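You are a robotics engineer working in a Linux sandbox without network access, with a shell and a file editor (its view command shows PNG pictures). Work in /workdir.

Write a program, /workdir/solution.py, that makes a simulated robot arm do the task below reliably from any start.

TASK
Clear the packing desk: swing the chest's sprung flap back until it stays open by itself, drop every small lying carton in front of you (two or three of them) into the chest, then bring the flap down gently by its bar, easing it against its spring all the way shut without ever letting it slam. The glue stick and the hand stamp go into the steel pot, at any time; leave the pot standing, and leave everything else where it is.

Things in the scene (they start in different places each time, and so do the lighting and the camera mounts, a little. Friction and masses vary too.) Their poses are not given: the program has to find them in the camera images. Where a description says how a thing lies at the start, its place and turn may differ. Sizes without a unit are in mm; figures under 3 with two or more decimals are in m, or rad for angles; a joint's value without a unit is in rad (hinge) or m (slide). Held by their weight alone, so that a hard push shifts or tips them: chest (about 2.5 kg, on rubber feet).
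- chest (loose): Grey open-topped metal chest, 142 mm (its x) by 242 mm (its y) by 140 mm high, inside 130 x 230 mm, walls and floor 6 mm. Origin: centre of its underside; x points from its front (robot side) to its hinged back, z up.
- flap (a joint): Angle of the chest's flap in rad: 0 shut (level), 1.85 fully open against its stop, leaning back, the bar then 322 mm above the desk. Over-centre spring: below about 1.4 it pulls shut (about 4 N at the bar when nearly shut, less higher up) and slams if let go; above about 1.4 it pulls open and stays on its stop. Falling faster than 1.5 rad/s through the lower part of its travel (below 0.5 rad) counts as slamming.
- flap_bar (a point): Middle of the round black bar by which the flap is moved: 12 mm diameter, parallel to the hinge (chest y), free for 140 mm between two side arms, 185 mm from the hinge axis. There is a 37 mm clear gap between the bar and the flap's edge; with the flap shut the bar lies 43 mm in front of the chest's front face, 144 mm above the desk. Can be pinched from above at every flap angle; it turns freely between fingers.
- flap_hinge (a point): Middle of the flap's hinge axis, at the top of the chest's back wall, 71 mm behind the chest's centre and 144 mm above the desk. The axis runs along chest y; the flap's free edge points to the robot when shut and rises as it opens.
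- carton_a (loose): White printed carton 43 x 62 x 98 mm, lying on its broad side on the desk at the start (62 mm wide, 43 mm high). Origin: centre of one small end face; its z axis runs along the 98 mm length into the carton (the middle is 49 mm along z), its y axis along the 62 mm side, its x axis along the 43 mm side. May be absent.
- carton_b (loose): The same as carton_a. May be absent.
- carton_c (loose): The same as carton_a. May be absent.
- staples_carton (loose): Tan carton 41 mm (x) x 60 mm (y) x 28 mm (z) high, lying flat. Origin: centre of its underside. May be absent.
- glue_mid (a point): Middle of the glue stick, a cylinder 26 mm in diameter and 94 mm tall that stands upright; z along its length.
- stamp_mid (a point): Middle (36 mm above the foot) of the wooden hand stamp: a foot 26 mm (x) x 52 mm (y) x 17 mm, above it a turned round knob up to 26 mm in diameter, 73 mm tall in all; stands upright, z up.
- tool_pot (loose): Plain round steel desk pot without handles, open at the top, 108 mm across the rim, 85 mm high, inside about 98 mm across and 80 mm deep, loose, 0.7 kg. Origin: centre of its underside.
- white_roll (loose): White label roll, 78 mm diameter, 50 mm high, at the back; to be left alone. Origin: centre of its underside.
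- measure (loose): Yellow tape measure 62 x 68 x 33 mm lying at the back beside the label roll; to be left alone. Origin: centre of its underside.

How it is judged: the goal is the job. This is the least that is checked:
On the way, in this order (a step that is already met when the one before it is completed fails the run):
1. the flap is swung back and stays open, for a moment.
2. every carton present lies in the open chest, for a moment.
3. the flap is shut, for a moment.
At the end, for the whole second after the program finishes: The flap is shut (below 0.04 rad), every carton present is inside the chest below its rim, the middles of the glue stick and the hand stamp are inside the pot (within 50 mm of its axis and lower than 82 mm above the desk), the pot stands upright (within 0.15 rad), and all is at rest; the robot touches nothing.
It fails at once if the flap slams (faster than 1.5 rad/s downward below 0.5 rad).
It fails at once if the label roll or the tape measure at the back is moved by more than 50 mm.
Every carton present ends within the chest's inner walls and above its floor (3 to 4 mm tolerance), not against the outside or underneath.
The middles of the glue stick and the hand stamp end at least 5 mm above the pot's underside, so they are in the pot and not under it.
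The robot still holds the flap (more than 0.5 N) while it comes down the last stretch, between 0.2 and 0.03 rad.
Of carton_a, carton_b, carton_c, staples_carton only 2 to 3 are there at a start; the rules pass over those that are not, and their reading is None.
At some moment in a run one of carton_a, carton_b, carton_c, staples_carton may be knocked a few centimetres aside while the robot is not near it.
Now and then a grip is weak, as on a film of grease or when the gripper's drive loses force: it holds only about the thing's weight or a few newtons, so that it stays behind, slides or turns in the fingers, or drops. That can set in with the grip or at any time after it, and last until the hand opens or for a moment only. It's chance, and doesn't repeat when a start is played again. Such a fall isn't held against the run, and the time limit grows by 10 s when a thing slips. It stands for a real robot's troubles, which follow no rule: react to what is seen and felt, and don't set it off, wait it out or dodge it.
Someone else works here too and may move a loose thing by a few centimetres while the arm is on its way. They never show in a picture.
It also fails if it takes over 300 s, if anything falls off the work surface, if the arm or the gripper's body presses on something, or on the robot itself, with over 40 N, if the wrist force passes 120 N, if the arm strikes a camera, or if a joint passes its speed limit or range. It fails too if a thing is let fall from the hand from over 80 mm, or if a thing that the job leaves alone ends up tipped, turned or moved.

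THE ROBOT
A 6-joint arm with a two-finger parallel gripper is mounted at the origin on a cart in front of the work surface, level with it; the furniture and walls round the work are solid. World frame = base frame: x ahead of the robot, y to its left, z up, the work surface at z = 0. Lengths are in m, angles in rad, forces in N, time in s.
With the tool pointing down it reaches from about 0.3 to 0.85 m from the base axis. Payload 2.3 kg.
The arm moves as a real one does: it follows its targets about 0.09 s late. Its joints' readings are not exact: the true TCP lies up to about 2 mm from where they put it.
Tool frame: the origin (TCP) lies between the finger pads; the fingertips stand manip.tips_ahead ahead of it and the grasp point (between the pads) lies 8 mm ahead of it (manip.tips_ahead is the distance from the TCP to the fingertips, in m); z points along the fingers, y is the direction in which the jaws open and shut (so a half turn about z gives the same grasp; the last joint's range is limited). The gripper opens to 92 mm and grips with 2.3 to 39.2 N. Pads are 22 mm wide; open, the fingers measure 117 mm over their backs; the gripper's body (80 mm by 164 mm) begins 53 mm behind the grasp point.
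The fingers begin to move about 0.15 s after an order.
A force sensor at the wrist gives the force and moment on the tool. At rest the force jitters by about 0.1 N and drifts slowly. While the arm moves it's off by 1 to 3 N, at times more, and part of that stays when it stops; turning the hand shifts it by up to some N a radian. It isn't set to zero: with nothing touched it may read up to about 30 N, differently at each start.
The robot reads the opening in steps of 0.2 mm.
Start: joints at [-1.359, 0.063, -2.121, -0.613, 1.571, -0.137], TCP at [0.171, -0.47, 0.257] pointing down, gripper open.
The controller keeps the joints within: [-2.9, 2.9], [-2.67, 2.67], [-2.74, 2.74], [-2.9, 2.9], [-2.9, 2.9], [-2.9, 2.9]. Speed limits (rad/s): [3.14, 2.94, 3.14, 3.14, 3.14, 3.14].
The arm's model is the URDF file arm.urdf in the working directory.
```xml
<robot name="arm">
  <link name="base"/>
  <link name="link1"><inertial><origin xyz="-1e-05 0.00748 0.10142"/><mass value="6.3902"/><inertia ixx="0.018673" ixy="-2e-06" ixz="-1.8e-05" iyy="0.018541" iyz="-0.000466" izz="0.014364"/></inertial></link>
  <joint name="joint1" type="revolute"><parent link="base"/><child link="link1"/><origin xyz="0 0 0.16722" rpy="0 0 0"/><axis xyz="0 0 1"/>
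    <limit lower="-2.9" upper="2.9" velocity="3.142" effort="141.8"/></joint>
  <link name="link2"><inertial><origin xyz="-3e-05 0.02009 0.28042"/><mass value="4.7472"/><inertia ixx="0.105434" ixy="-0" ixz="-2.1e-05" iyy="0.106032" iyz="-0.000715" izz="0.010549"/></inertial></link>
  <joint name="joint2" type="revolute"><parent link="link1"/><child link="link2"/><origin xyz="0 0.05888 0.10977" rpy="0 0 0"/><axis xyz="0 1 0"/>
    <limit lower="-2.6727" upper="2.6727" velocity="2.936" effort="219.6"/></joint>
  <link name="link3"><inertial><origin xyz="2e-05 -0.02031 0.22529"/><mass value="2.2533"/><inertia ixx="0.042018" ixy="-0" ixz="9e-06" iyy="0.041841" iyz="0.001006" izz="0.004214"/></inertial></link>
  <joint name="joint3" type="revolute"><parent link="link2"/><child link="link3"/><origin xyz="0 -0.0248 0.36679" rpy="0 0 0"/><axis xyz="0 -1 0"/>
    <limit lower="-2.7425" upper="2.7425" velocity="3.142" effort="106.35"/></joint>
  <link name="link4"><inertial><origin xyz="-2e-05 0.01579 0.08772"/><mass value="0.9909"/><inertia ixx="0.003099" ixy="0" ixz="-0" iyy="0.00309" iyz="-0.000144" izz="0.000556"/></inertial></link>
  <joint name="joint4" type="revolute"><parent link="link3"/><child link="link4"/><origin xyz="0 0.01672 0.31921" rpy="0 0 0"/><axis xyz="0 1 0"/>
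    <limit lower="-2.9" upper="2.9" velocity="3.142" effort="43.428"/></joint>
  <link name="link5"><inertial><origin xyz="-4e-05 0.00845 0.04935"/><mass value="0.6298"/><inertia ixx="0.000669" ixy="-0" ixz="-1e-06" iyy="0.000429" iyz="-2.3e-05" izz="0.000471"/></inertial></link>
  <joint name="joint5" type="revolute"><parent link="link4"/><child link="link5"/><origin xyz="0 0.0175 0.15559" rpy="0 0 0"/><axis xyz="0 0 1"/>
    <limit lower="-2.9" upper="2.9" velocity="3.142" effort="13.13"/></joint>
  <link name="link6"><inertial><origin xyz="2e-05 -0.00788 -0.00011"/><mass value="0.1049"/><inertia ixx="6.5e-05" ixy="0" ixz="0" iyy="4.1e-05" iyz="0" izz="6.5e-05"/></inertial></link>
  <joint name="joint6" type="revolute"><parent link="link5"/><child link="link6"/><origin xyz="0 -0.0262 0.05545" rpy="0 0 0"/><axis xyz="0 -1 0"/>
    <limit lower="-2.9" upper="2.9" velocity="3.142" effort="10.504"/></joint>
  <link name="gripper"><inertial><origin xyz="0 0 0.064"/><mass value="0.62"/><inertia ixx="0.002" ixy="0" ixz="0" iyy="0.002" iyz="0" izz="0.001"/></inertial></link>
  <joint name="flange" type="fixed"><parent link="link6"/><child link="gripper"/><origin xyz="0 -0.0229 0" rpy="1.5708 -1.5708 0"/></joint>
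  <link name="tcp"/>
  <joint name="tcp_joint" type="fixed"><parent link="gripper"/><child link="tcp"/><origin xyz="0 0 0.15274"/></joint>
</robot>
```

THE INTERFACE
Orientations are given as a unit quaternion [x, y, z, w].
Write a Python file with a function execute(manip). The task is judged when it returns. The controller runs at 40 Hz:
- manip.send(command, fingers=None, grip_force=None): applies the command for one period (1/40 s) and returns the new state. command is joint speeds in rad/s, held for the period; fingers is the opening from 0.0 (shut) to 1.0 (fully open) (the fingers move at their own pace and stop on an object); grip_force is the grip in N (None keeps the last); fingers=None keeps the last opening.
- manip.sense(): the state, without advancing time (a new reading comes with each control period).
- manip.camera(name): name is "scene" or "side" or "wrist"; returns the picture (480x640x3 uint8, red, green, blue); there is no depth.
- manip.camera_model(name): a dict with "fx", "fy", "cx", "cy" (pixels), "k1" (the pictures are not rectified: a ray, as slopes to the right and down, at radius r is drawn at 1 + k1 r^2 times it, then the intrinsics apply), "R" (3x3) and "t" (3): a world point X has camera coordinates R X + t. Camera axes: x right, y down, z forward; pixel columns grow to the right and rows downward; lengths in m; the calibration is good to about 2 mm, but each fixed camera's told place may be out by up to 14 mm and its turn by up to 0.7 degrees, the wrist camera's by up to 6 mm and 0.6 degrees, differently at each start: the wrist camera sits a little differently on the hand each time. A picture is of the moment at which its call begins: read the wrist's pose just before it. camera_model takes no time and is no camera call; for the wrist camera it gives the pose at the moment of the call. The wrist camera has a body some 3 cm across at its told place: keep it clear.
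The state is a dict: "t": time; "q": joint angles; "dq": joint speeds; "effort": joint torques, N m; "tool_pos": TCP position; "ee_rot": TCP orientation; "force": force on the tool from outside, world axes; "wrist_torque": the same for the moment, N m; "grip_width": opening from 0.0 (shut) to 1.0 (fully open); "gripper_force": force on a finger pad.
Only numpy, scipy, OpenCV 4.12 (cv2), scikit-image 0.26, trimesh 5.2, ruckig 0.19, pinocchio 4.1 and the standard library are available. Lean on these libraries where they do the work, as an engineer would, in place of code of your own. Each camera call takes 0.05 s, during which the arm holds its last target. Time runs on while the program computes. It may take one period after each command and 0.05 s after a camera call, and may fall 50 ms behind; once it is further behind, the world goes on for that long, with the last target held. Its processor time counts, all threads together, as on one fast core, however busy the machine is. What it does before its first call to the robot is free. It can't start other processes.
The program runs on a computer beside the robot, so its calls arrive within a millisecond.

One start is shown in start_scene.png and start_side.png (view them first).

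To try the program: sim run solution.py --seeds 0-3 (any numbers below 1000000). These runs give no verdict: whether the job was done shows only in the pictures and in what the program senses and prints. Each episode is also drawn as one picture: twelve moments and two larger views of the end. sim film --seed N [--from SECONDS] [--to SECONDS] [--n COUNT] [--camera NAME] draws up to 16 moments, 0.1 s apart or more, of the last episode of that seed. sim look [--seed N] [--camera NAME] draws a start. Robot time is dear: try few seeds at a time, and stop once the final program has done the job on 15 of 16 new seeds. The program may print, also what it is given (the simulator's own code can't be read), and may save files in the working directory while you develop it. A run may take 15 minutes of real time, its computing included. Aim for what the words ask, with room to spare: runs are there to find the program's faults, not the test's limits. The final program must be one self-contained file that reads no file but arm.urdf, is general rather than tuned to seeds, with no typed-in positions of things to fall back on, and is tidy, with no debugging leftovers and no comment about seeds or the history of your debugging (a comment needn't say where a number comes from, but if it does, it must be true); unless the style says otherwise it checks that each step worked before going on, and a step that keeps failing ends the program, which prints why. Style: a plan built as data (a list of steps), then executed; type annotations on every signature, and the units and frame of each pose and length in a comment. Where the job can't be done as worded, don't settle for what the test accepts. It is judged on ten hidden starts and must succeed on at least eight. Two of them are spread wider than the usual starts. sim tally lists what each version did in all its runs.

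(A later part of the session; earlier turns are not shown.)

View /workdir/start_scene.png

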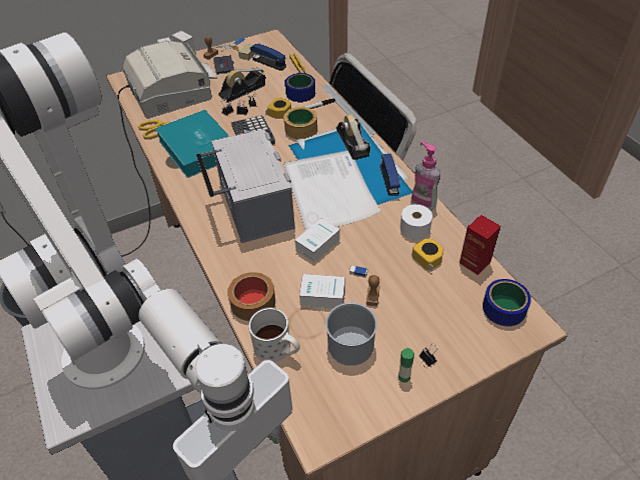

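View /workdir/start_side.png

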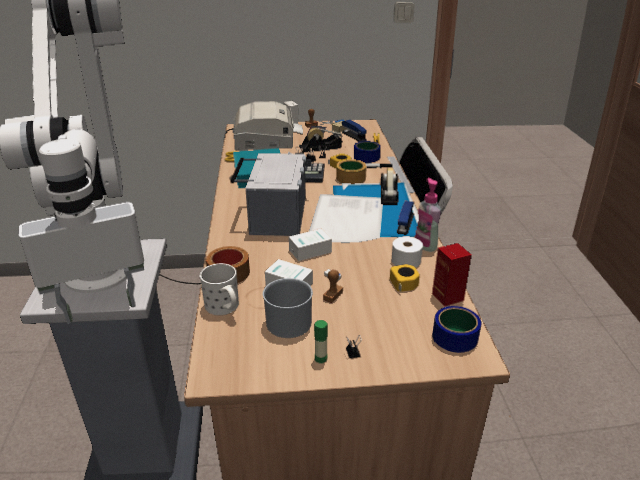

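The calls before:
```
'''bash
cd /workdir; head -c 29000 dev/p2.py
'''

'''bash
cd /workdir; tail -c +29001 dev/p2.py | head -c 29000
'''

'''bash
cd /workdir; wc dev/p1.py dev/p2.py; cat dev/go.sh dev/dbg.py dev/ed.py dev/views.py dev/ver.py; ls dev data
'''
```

```text


# ---------------------------------------------------------------------------------------------
# The arm
# ---------------------------------------------------------------------------------------------

PERIOD = 1 / 40       # s
JOINT_LIMITS = np.array([2.9, 2.67, 2.74, 2.9, 2.9, 2.9]) - 0.05  # rad
JOINT_SPEED = 2.3     # rad/s, the most that is asked of a joint
FULL_OPENING = 0.092  # m
GRASP_AHEAD = 0.008   # m from the TCP to the grasp point
FOREARM_RADIUS = 0.05  # m, round the link from joint 4 to joint 6
Watch = Callable[[], bool]


def hand_pose(at: Sequence[float], yaw: float, roll: float = 0.0, pitch: float = 0.0) -> Array:
    """A pose of the hand: the grasp point (m), then yaw, roll and pitch (rad).

    With all three 0 the fingers point down, the jaws move along y and the camera is on the +x side.
    Roll swings the fingers towards the +y of that frame, pitch towards the camera's side.
    """
    return np.array([*at, yaw, roll, pitch], float)


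def hand_axes(pose: Array) -> Array:
    """The tool frame's rotation at a hand pose."""
    return pin.rpy.rpyToMatrix(pose[4], 0.0, pose[3]) @ pin.rpy.rpyToMatrix(np.pi, -pose[5], 0.0)


def backed(pose: Array, distance: float) -> Array:
    """The pose drawn back along the fingers by a distance in m."""
    return np.r_[pose[:3] - distance * hand_axes(pose)[:, 2], pose[3:]]


def at_height(pose: Array, height: float) -> Array:
    """The pose with the grasp point at this height in m."""
    return np.r_[pose[:2], height, pose[3:]]


def natural_yaw(at: Array, yaw: float) -> float:
    """The yaw (rad), give or take full turns, that keeps the last joint nearest its middle at a place (m)."""
    bearing = np.arctan2(at[1], at[0])
    return float(bearing + wrap(yaw - bearing))


class Arm:
    """Moves the hand in straight lines and reads its sensors."""

    def __init__(self, manip: Any) -> None:
        self.manip = manip
        self.model = pin.buildModelFromUrdf("arm.urdf")
        self.data = self.model.createData()
        self.tcp = self.model.getFrameId("tcp")
        self.state = manip.sense()
        self.q = np.array(self.state["q"])  # the joints' targets
        self.home = self.q.copy()
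        at, axes = self.frame(self.q)
        self.pose = hand_pose(at, natural_yaw(at, np.arctan2(axes[1, 0], axes[0, 0])))  # the hand's target
        camera = manip.camera_model("wrist")
        self.camera_at = (-np.array(camera["t"]) @ np.array(camera["R"]) - at) @ axes  # m, grasp frame
        self.gripping = False
        self.tips = manip.tips_ahead - GRASP_AHEAD  # m ahead of the grasp point

    @property
    def opening(self) -> float:
        """The jaws' opening in m."""
        return self.state["grip_width"] * FULL_OPENING

    @property
    def force(self) -> Array:
        """The wrist's force reading in N, with its unknown offset."""
        return np.array(self.state["force"])

    def frame(self, q: Array) -> tuple[Array, Array]:
        """The grasp frame (the tool frame moved to the grasp point) at joint angles: origin (m), rotation."""
        pin.framesForwardKinematics(self.model, self.data, q)
        tool = self.data.oMf[self.tcp]
        return tool.translation + GRASP_AHEAD * tool.rotation[:, 2], tool.rotation.copy()

    def solve(self, pose: Array, q: Array | None = None) -> Array | None:
        """Joint angles (rad) for a hand pose, near `q` if given; None if out of reach."""
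        if q is None:
            bearing = np.arctan2(pose[1], pose[0])
            q = np.r_[bearing, self.home[1:5], bearing - pose[3]]
        axes = hand_axes(pose)
        goal = pose[:3] - GRASP_AHEAD * axes[:, 2]
        for _ in range(25):
            now_at, now_axes = self.frame(q)
            error = np.r_[goal - now_at + GRASP_AHEAD * now_axes[:, 2], pin.log3(axes @ now_axes.T)]
            if np.abs(error).max() < 2e-5:
                return q if (np.abs(q) < JOINT_LIMITS).all() and q[2] < -0.2 else None
            jacobian = pin.computeFrameJacobian(self.model, self.data, q, self.tcp, pin.LOCAL_WORLD_ALIGNED)
            change = np.linalg.solve(jacobian.T @ jacobian + 1e-6 * np.eye(6), jacobian.T @ error)
            q = q + change / max(1.0, np.abs(change).max() / 0.4)
        return None

    def forearm(self, q: Array) -> tuple[Array, Array]:
        """Where joints 4 and 6 are, in m."""
        pin.forwardKinematics(self.model, self.data, q)
        return self.data.oMi[4].translation.copy(), self.data.oMi[6].translation.copy()

    def boxes(self, opening: float) -> Array:
        """The two fingers, the body and the camera as (low, high) corners; m, grasp frame."""
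        inner, outer = opening / 2, opening / 2 + 0.0125
        return np.array([[(-0.011, inner, -0.07), (0.011, outer, self.tips)],
                         [(-0.011, -outer, -0.07), (0.011, -inner, self.tips)],
                         [(-0.04, -0.082, -0.16), (0.04, 0.082, -0.053)],
                         [self.camera_at - 0.018, self.camera_at + 0.018]])

    def tick(self, pose: Array) -> None:
        """Set a nearby pose as the target; it takes one period, or more if a joint would race."""
        q = self.solve(pose, self.q)
        if q is None:
            raise Setback(f"the hand cannot reach {np.round(pose, 3)}")
        periods = max(1, int(np.ceil(np.abs(q - self.q).max() / (JOINT_SPEED * PERIOD))))
        for _ in range(periods):
            self.state = self.manip.send((q - self.q) / (periods * PERIOD))
        self.q, self.pose = q, pose

    def rest(self, duration: float) -> Array:
        """Hold still for a time in s; returns the last force readings' mean in N."""
        forces = []
        for _ in range(round(duration / PERIOD)):
            self.state = self.manip.send(np.zeros(6))
            forces.append(self.force)
        return np.mean(forces[-4:], axis=0)

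    def move(self, pose: Array, speed: float = 0.45, watch: Watch | None = None) -> bool:
        """Go straight to a pose at up to `speed` m/s; False if `watch` stopped it on the way."""
        start = self.pose
        length = max(np.linalg.norm(pose[:3] - start[:3]), np.abs(pose[3:] - start[3:]).max() / 4)
        if length < 1e-4:
            return True
        for done in profile(length, speed, min(1.2, 4.5 * speed)):
            self.tick(start + (pose - start) * done / length)
            if watch is not None and watch():
                return False
        return True

    def feel(self, pose: Array, speed: float, limit: float = 7.0) -> bool:
        """Like `move`, but stops, and returns False, on meeting more than `limit` N."""
        zero = self.rest(0.1)
        if self.move(pose, speed, lambda: bool(np.linalg.norm(self.force - zero) > limit)):
            return True
        self.tick(np.r_[self.frame(np.array(self.state["q"]))[0], self.pose[3:]])
        return False

    def jaws(self, opening: float, force: float | None = None, wait: bool = True) -> None:
        """Set the jaws' opening (m) and grip (N), and wait for them to stop."""
        self.state = self.manip.send(np.zeros(6), fingers=opening / FULL_OPENING, grip_force=force)
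        self.gripping = opening == 0
        if wait:
            self.rest(0.25)
            for _ in range(30):
                before = self.opening
                self.rest(0.1)
                if abs(self.opening - before) < 0.0003:
                    break


def profile(length: float, speed: float, acceleration: float) -> Array:
    """The distance covered after each period of a smooth move from rest to rest."""
    task, path = ruckig.InputParameter(1), ruckig.Trajectory(1)
    task.current_position, task.target_position = [0.0], [length]
    task.max_velocity, task.max_acceleration, task.max_jerk = [speed], [acceleration], [8 * acceleration]
    ruckig.Ruckig(1).calculate(task, path)
    times = np.minimum(np.arange(PERIOD, path.duration + PERIOD, PERIOD), path.duration)
    return np.array([path.at_time(time)[0][0] for time in times])


def box_corners(limits: Array) -> Array:
    """The eight corners of a (low, high) box."""
    return lattice(*limits.T)


def gaps(boxes: Array, pose: Array, cloud: Array) -> Array:
    """Each box's (grasp frame) distance to a cloud of world points at a hand pose; m, negative inside."""
    if len(cloud) == 0:
        return np.ones(len(boxes))
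    local = np.float32((cloud - pose[:3]) @ hand_axes(pose)).T.copy()
    middles, halves = np.float32(boxes.mean(1)[..., None]), np.float32((boxes[:, 1] - boxes[:, 0])[..., None] / 2)
    beyond = np.abs(local - middles) - halves
    return (np.sqrt((np.maximum(beyond, 0) ** 2).sum(1)) + np.minimum(beyond.max(1), 0)).min(1)


def forearm_gap(arm: Arm, q: Array, cloud: Array) -> float:
    """The forearm's distance in m to a cloud of world points."""
    start, end = arm.forearm(q)
    cloud = cloud[cloud[:, 2] > min(start[2], end[2]) - 2 * FOREARM_RADIUS] - start
    along = np.clip(cloud @ (end - start) / ((end - start) ** 2).sum(), 0, 1)
    return float(np.linalg.norm(cloud - along[:, None] * (end - start), axis=1).min(initial=1.0)) - FOREARM_RADIUS


# ---------------------------------------------------------------------------------------------
# What is known, and how it is kept up to date
# ---------------------------------------------------------------------------------------------

CARTONS, TOOLS = ("carton", "staples"), ("stamp", "glue")
LIKELY, SURE = 0.38, 0.5  # fit scores
LEAST_SCORE = {"carton": SURE, "staples": LIKELY, "stamp": 0.32, "glue": 0.32}  # much else is white
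# Hand poses from which the wrist camera sees all that is within reach from several sides.
STATIONS = [hand_pose((0.24, -0.36, 0.40), 0.6, pitch=0.6), hand_pose((0.42, -0.27, 0.40), -1.3),
            hand_pose((0.42, -0.15, 0.42), 0.0, pitch=0.1), hand_pose((0.56, -0.20, 0.39), 1.3, pitch=0.3),
            hand_pose((0.75, -0.24, 0.37), -0.2), hand_pose((0.60, -0.15, 0.40), -1.57, pitch=0.3),
            hand_pose((0.77, 0.05, 0.37), 0.0), hand_pose((0.50, 0.08, 0.42), -1.4),
            hand_pose((0.46, 0.26, 0.45), 1.57), hand_pose((0.44, 0.24, 0.45), 0.0),
            hand_pose((0.28, 0.24, 0.42), -1.1, pitch=0.65)]


@dataclass
class Job:
    """The robot and all it has learnt about the desk."""
    arm: Arm
    mount: Array | None = None        # the wrist camera's mounting error, see View
    light: Light | None = None
    desk: Array | None = None         # the cells of the grid that are on the desk
    chest: Thing | None = None
    pot: Thing | None = None
    loose: list[Thing] = field(default_factory=list)   # cartons and tools that are not yet put away
    stowed: list[Thing] = field(default_factory=list)  # those in the chest or the pot
    clutter: Array = field(default_factory=lambda: np.zeros((0, 3)))  # points on everything else, m
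    bumps: list[Array] = field(default_factory=list)   # points where something was felt in the chest or pot, m
    held: Thing | None = None         # what the hand holds, in the grasp frame
    left_hand: Thing | None = None    # where the thing that last left the hand should be, until it is seen
    stale: bool = True                # whether the desk has to be surveyed before going on

    def obstacles(self, without: Thing | None = None) -> Array:
        """Points (m) on everything, or everything but one thing."""
        things = [self.chest, self.pot, *self.loose, *self.stowed]
        return np.vstack([self.clutter, *(thing.cloud for thing in things if thing not in (None, without))])

    def in_hand(self, pose: Array) -> Thing:
        """Where the held thing is at a hand pose."""
        axes = hand_axes(pose)
        return Thing(self.held.kind, pose[:3] + axes @ self.held.at, axes @ self.held.rotation)

    def home_of(self, kind: str) -> Thing:
        """The chest for a carton, the pot for a tool."""
        return self.chest if kind in CARTONS else self.pot

    def relocate(self, thing: Thing, fit: Thing) -> None:
        """Note that a thing is at a new place, and so is all that lies in it."""
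        for inner in self.stowed:
            if self.home_of(inner.kind) is thing:
                inner.at = fit.to_world(thing.to_own(inner.at))
                inner.rotation = fit.rotation @ thing.rotation.T @ inner.rotation
        thing.kind, thing.at, thing.rotation, thing.score = fit.kind, fit.at, fit.rotation, fit.score

    def let_go(self, support: float) -> None:
        """Note that the held thing has left the hand and fallen to a height in m."""
        self.left_hand, self.held = self.in_hand(self.arm.pose), None
        self.left_hand.at[2] -= self.left_hand.hull[:, 2].min() - support


Shot = tuple[Array, dict[str, Any], list[Array]]  # picture, camera model, corners (m) of what blocks the view


def shoot(arm: Arm) -> Shot:
    """Let the arm settle and take a wrist picture."""
    arm.rest(0.25)
    at, axes = arm.frame(np.array(arm.state["q"]))
    fingers = [box_corners(finger) @ axes.T + at for finger in arm.boxes(arm.opening)[:2]]
    model = arm.manip.camera_model("wrist")
    return arm.manip.camera("wrist"), model, fingers


def develop(job: Job, shot: Shot) -> View:
    """Turn a shot into a view, with what is known so far of the camera and the light."""
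    image, model, blockers = shot
    view = View(image, model, np.zeros(6) if job.mount is None else job.mount)
    for corners in blockers:
        view.hide(corners, 18 if job.mount is None else 8)
    if job.light is not None:
        view.classify(job.light)
    return view


def look(job: Job) -> View:
    """A view from where the hand is."""
    return develop(job, shoot(job.arm))


def travel(job: Job, goal: Array) -> None:
    """Go up, across and down to a pose, by the lowest way that is clear of everything."""
    arm = job.arm
    cloud = thin(job.obstacles(), 0.012)
    boxes = arm.boxes(FULL_OPENING)
    if job.held is not None:
        boxes = np.vstack([boxes, [[job.held.hull.min(0) - 0.005, job.held.hull.max(0) + 0.005]]])
    reach_down = np.linalg.norm(boxes[-1 if job.held else 0], axis=1).max() + 0.05

    def is_clear(corners: list[Array]) -> bool:
        high = cloud[cloud[:, 2] > corners[0][2] - reach_down]
        q = None
        for start, end in itertools.pairwise(corners):
            count = 2 + int(np.linalg.norm(end[:3] - start[:3]) / 0.025 + abs(end[3] - start[3]) / 0.25)
            for pose in np.linspace(start, end, count):
                q = arm.solve(pose, q)
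                if q is None or gaps(boxes, pose, high).min() < 0.02 or forearm_gap(arm, q, high) < 0.02:
                    return False
        return True

    routes = [[arm.pose, goal]]
    if job.chest is not None:  # round the open flap's near side
        beside = job.chest.to_world([-0.04, -0.23, 0.0])
        routes.append([arm.pose, np.r_[beside, max(arm.pose, goal, key=lambda pose: pose[1])[3:]], goal])
    halfway = (arm.pose + goal) / 2  # upright and at an easy reach, where no joint is near its limit
    routes.append([arm.pose, hand_pose(halfway[:3] * 0.55 / np.linalg.norm(halfway[:2]), halfway[3]), goal])
    lowest = max(arm.pose[2], goal[2])
    ways = ([at_height(corner, height) for corner in route]
            for height in np.arange(lowest, max(lowest + 0.01, 0.5), 0.02) for route in routes)
    way = next(filter(is_clear, ways), None)
    if way is None:
        raise Setback(f"no clear way to {np.round(goal[:3], 3)}")
    for corner in (*way, goal):
        arm.move(corner, 0.45 if job.held is None else 0.3, None if job.held is None else partial(has_dropped, job))
        if job.held is not None and has_dropped(job):
            raise Setback(f"the {job.held.kind} fell from the hand")


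def has_dropped(job: Job) -> bool:
    """Whether the jaws have closed on nothing."""
    return job.arm.opening < 0.008


def interpret(job: Job, shots: list[Shot]) -> None:
    """Work out from the survey's pictures where everything is."""
    if job.mount is None:
        views = [develop(job, shot) for shot in shots]
        job.mount, job.light = mount_error(views), measure_light(views)
    views = [develop(job, shot) for shot in shots]
    job.desk = desk = cells_within(GRID[broad(colour_map(views, "desk", 0.0), 0.006)])

    def find(known: Thing | None, kind: str, allowed: Array) -> Thing:
        fits = locate(kind, views, np.eye(3), allowed, 2) if known is None else [refind(known, views)]
        if not fits or fits[0].score < LIKELY:
            raise Setback(f"cannot find the {kind}")
        if known is not None:
            job.relocate(known, fits[0])
        return known or fits[0]

    job.chest = find(job.chest, "shut chest", desk)
    for view in views:
        view.hide(job.chest.hull, 2)
    # The work is in front of the robot; the far side of the chest is somebody else's.
    beyond = job.chest.to_own(np.dstack([GRID, np.zeros(GRID.shape[:2])]))[..., 1] > CHEST_OUTSIDE[1] / 2
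    allowed = desk & ~beyond & ~cells_within(job.chest.footprint)
    job.pot = find(job.pot, "pot", allowed)
    allowed &= ~cells_within(job.pot.footprint)

    fits = []
    for kind in CARTONS + TOOLS:
        if kind != "carton" and any(thing.kind == kind for thing in job.stowed):
            continue
        for rest in SHAPES[kind].rests:
            fits += [rerate(fit, views) for fit in locate(kind, views, rest, allowed, 3 if kind == "carton" else 1)]
    job.loose = []
    for fit in sorted(fits, key=lambda thing: -thing.score):
        twin = fit.kind != "carton" and any(thing.kind == fit.kind for thing in job.loose)
        if fit.score >= LEAST_SCORE[fit.kind] and not twin and not any(fit.overlaps(thing) for thing in job.loose):
            job.loose.append(fit)
    note("rejected", *[f"{f.kind}{f.at.round(2)}{f.score:.2f}" for f in sorted(fits, key=lambda f: -f.score) if not any(f is t or f.overlaps(t) for t in job.loose)][:3])
    job.clutter = clutter(views, desk, [job.pot, *job.loose, *job.stowed])


def survey(job: Job) -> None:
    """Look at the whole desk from all the stations, nearest end first."""
    if job.held is None:
        job.arm.jaws(FULL_OPENING, wait=False)
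    shots = []
    for station in STATIONS if job.arm.pose[1] < 0 else reversed(STATIONS):
        if shots:
            job.arm.move(station)
        else:
            travel(job, station)
        image, model, blockers = shoot(job.arm)
        shots.append((image, model, blockers + ([job.in_hand(station).hull] if job.held else [])))
    interpret(job, shots)
    job.stale = False


def update(job: Job, view: View, skip: Thing) -> bool:
    """Move the things, all but one, that a view clearly shows to have been moved; False if none has."""
    things, changed = [job.chest, job.pot, *job.loose], False
    for thing in things:
        if thing is not skip and in_sight(thing, view):
            fit = refind(thing, [view], [other for other in things if other is not thing])
            if fit.score > SURE and np.linalg.norm(fit.at - thing.at) > 0.005:
                job.relocate(thing, fit)
                changed = True
    return changed


def track(job: Job, thing: Thing, view: View, others: Sequence[Thing] = ()) -> float:
    """Find a thing again in a view; returns how far (m) its outline has moved."""
    fit = refind(thing, [view], others)
    if fit.score < LEAST_SCORE.get(thing.kind, LIKELY):
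        job.stale = True
        raise Setback(f"lost sight of the {thing.kind}")
    moved = np.linalg.norm(fit.hull[:, None] - thing.hull, axis=2).min(1).max()
    job.relocate(thing, fit)
    return float(moved)


# ---------------------------------------------------------------------------------------------
# Picking up
# ---------------------------------------------------------------------------------------------

GRIP = 25.0       # N
HOVER = 0.13      # m from the grasp at which the hand stops to look
LEAST_ROOM = 0.003  # m


@dataclass
class Grasp:
    """A way to take a thing; lengths in m."""
    pose: Array
    opening: float     # of the jaws on the way in
    width: float       # of the thing between them
    room: float = 0.0  # the hand's least distance from anything else


def handles(thing: Thing) -> Iterator[tuple[Array, float, float, float]]:
    """Ways to pinch a thing: a point on it (m), the jaws' heading (rad), its width (m), and a cost."""
    upright = thing.rotation[2, 2] > 0.9
    if thing.kind in TOOLS and upright:
        for heading in np.arange(0, np.pi, np.pi / 8):
            yield thing.at, thing.yaw + heading, 0.026, abs(np.cos(heading)) * (thing.kind == "stamp")
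    elif thing.kind == "glue":
        yield thing.at, np.arctan2(thing.rotation[1, 2], thing.rotation[0, 2]) + np.pi / 2, 0.025, 0.0
    else:
        size, middle = ((np.array([0.026, 0.052, 0.017]), thing.to_world([0, 0, -0.028])) if thing.kind == "stamp"
                        else (CARTON_SIZE[thing.kind], thing.at))
        level = np.argsort(np.abs(thing.rotation[2]))[:2]
        for across, along in (level, level[::-1]):
            if 0.02 < size[across] < 0.07:
                heading = np.arctan2(thing.rotation[1, across], thing.rotation[0, across])
                for slide in (0.0, -0.012, 0.012, -0.024, 0.024):
                    if slide == 0 or abs(slide) < size[along] / 2 - 0.012:
                        yield (middle + slide * thing.rotation[:, along], heading, size[across],
                               25 * abs(slide) + 3 * size[across])


def room_to_reach(arm: Arm, pose: Array, opening: float, cloud: Array) -> Array:
    """The distances (m) of the fingers, body, camera and forearm from a cloud, on the way in to a pose."""
    near = cloud[np.linalg.norm(cloud[:, :2] - pose[:2], axis=1) < 0.22]
    room = np.ones(5)
    for distance in (0.0, HOVER / 2, HOVER):
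        on_the_way = backed(pose, distance)
        q = arm.solve(on_the_way)
        if q is None:
            return -np.ones(5)
        high = near[near[:, 2] > on_the_way[2] - 0.04]
        room = np.minimum(room, np.r_[gaps(arm.boxes(opening), on_the_way, high), forearm_gap(arm, q, cloud)])
        if room.min() < -0.012:
            break
    return room


def plan_grasp(job: Job, thing: Thing) -> Grasp:
    """The plainest grasp that keeps the hand clear of everything else, or the least bad one."""
    arm, cloud = job.arm, thin(job.obstacles(without=thing), 0.005)
    bottom, top = thing.hull[:, 2].min(), thing.hull[:, 2].max()
    # A lying glue stick is too long to go into the pot flat, so the hand takes it at a slant.
    pitches = (-0.55, 0.55) if thing.kind == "glue" and top - bottom < 0.05 else (0.0, -0.25, 0.25, -0.5, 0.5)
    options = []
    for (point, heading, width, cost), side, pitch, play, depth in itertools.product(
            handles(thing), (-np.pi / 2, np.pi / 2), pitches, (0.011, 0.006), (0.012, 0.006)):
        yaw = natural_yaw(point, heading + side)
        twist = abs(yaw - np.arctan2(point[1], point[0]))
        height = max(top - depth, bottom + arm.tips + 0.005 + 0.006 * abs(pitch))
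        if twist < 2.3:
            cost += 2 * abs(pitch) + 0.1 * twist + 60 * (0.011 - play) + 100 * (0.012 - depth)
            options.append((cost, Grasp(hand_pose((*point[:2], height), yaw, pitch=pitch), width + 2 * play, width)))
    best_cost, best = np.inf, None
    for cost, grasp in sorted(options, key=lambda option: option[0]):
        if cost > best_cost:
            break
        room = room_to_reach(arm, grasp.pose, grasp.opening, cloud)
        cost += (np.maximum(1 - room / [0.011, 0.011, 0.012, 0.012, 0.008], 0) ** 2).sum() * 3
        cost += 4 * (room.min() < LEAST_ROOM)
        if cost < best_cost:
            best_cost, best = cost, replace(grasp, room=room.min())
    return best


def plan_drag(job: Job, thing: Thing) -> tuple[Array, Array] | None:
    """A pose that sets the shut fingertips on a hemmed-in, lying thing, and a shift (m) that frees it."""
    arm, top, cloud = job.arm, thing.hull[:, 2].max(), thin(job.obstacles(without=thing), 0.005)
    near = cloud[np.linalg.norm(cloud[:, :2] - thing.at[:2], axis=1) < 0.25]
    low, tall = near[near[:, 2] < top + 0.005], near[near[:, 2] > top + 0.03]
    off_desk = GRID[ndimage.binary_dilation(job.desk) & ~job.desk]

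    def leeway(shift: Array) -> float:
        """The shifted thing's distance (m) from what stands beside it."""
        beyond = np.abs(thing.to_own(low - shift)) - thing.shape.hull.max(0)
        return np.linalg.norm(np.maximum(beyond, 0), axis=1).min(initial=1.0)

    def from_edge(shift: Array) -> float:
        """The shifted thing's distance (m) from the desk's edge."""
        return np.linalg.norm(off_desk - (thing.at + shift)[:2], axis=1).min()

    def is_free(shift: Array) -> bool:
        return (from_edge(shift) >= min(from_edge(0 * shift), 0.08) and leeway(shift) > 0.012
                and all(leeway(part * shift) >= min(leeway(0 * shift), 0.006) for part in (0.25, 0.5, 0.75)))

    def openness(shift: Array) -> float:
        """How much room (m) a shift gives, above all from tall things, less a little for its length."""
        from_tall = np.linalg.norm((tall - thing.at - shift)[:, :2], axis=1).min(initial=1.0)
        return from_tall + min(leeway(shift), 0.025) - 0.6 * np.linalg.norm(shift)

    headings = np.arange(0, 6.2, np.pi / 8)
    if thing.kind == "glue":  # only along its length, or it would roll
        headings = np.arctan2(thing.rotation[1, 2], thing.rotation[0, 2]) + np.array([0, np.pi])
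    shifts = [turn("z", heading) @ [length, 0, 0] for length in (0.04, 0.06, 0.08) for heading in headings]
    spot = next(handles(thing))[0]
    for shift in sorted(filter(is_free, shifts), key=openness, reverse=True)[:3]:
        for pitch, twist in itertools.product((0.0, -0.3, 0.3, -0.55, 0.55), np.arange(-2.2, 2.3, 0.275)):
            pose = hand_pose((*spot[:2], top), np.arctan2(spot[1], spot[0]) + twist, pitch=pitch)
            pose[:3] -= hand_axes(pose) @ [-0.011 * np.sign(pitch), 0, arm.tips]  # the tips' lowest edge
            if all(room_to_reach(arm, pose + np.r_[part * shift, 0, 0, 0], 0.0, cloud).min() > 0.008 for part in (0, 1)):
                return pose, shift
    return None


def drag_free(job: Job, thing: Thing, pose: Array, shift: Array) -> None:
    """Press on a thing with the shut fingertips and draw it over the desk by a shift in m."""
    arm = job.arm
    arm.jaws(0.0, GRIP)
    arm.move(backed(pose, 0.025), 0.25)
    if not arm.feel(at_height(pose, pose[2] + 0.005), 0.05):
        raise Setback(f"the fingers met something on the way down to the {thing.kind}")
    start, zero, length, sunk = arm.pose, arm.rest(0.2), np.linalg.norm(shift), 0.0
    for done in np.r_[np.zeros(70), profile(length, 0.03, 0.2)]:
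        sunk = min(sunk + 0.0007 * PERIOD * (8.0 - (arm.force - zero)[2]), 0.012)  # to press with 8 N
        arm.tick(start + np.r_[shift[:2] * done / length, -sunk, 0, 0, 0])
    arm.move(backed(arm.pose, HOVER), 0.2)
    thing.at = thing.at + shift


def check_grip(job: Job, view: View) -> tuple[float, float]:
    """See how the held thing sits, and note it; returns how far it has slid down (m) and swung (rad)."""
    at, axes = job.arm.frame(np.array(job.arm.state["q"]))
    kind, offset, rotation = job.held.kind, axes @ job.held.at, axes @ job.held.rotation
    slides, swings = 0.002 * np.arange(16), 0.05 * np.arange(-18, 19)
    turns = Rotation.from_rotvec(np.outer(swings, axes[:, 1])).as_matrix()
    scores = np.hstack([match(SHAPES[kind], [view], at + swung @ offset - np.outer(slides, [0, 0, 1]),
                              (swung @ rotation)[None], 0.002) for swung in turns])
    scores -= 4 * slides[:, None] + 0.2 * np.abs(swings)  # small slips are the likelier
    i, k = np.unravel_index(scores.argmax(), scores.shape)
    note("grip", scores[0, 18], scores[i, k], slides[i], swings[k], view, [Thing(kind, at + offset, rotation), Thing(kind, at + turns[k] @ offset - [0, 0, slides[i]], turns[k] @ rotation)])
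    if scores[i, k] < max(LIKELY, scores[0, len(swings) // 2] + 0.15):
        return 0.0, 0.0
    job.held = Thing(kind, (turns[k] @ offset - [0, 0, slides[i]]) @ axes, axes.T @ turns[k] @ rotation)
    return float(slides[i]), float(abs(swings[k]))


def pick(job: Job, thing: Thing) -> None:
    """Take a thing from where it lies, following it if it is moved meanwhile."""
    arm = job.arm
    others = [job.chest, job.pot, *(other for other in job.loose if other is not thing)]
    for _ in range(8):
        grasp = plan_grasp(job, thing)
        drag = plan_drag(job, thing) if grasp.room < LEAST_ROOM and np.ptp(thing.hull[:, 2]) < 0.065 else None
        note("plan", grasp.pose, grasp.room, drag[0] if drag else 0, drag[1] if drag else 0)
        if drag is None and grasp.room < -0.008:
            job.stale = True
            raise Setback(f"no room to grasp the {thing.kind}")
        arm.jaws(FULL_OPENING, wait=False)
        travel(job, backed(grasp.pose if drag is None else drag[0], HOVER))
        view, before = look(job), thing.at
```

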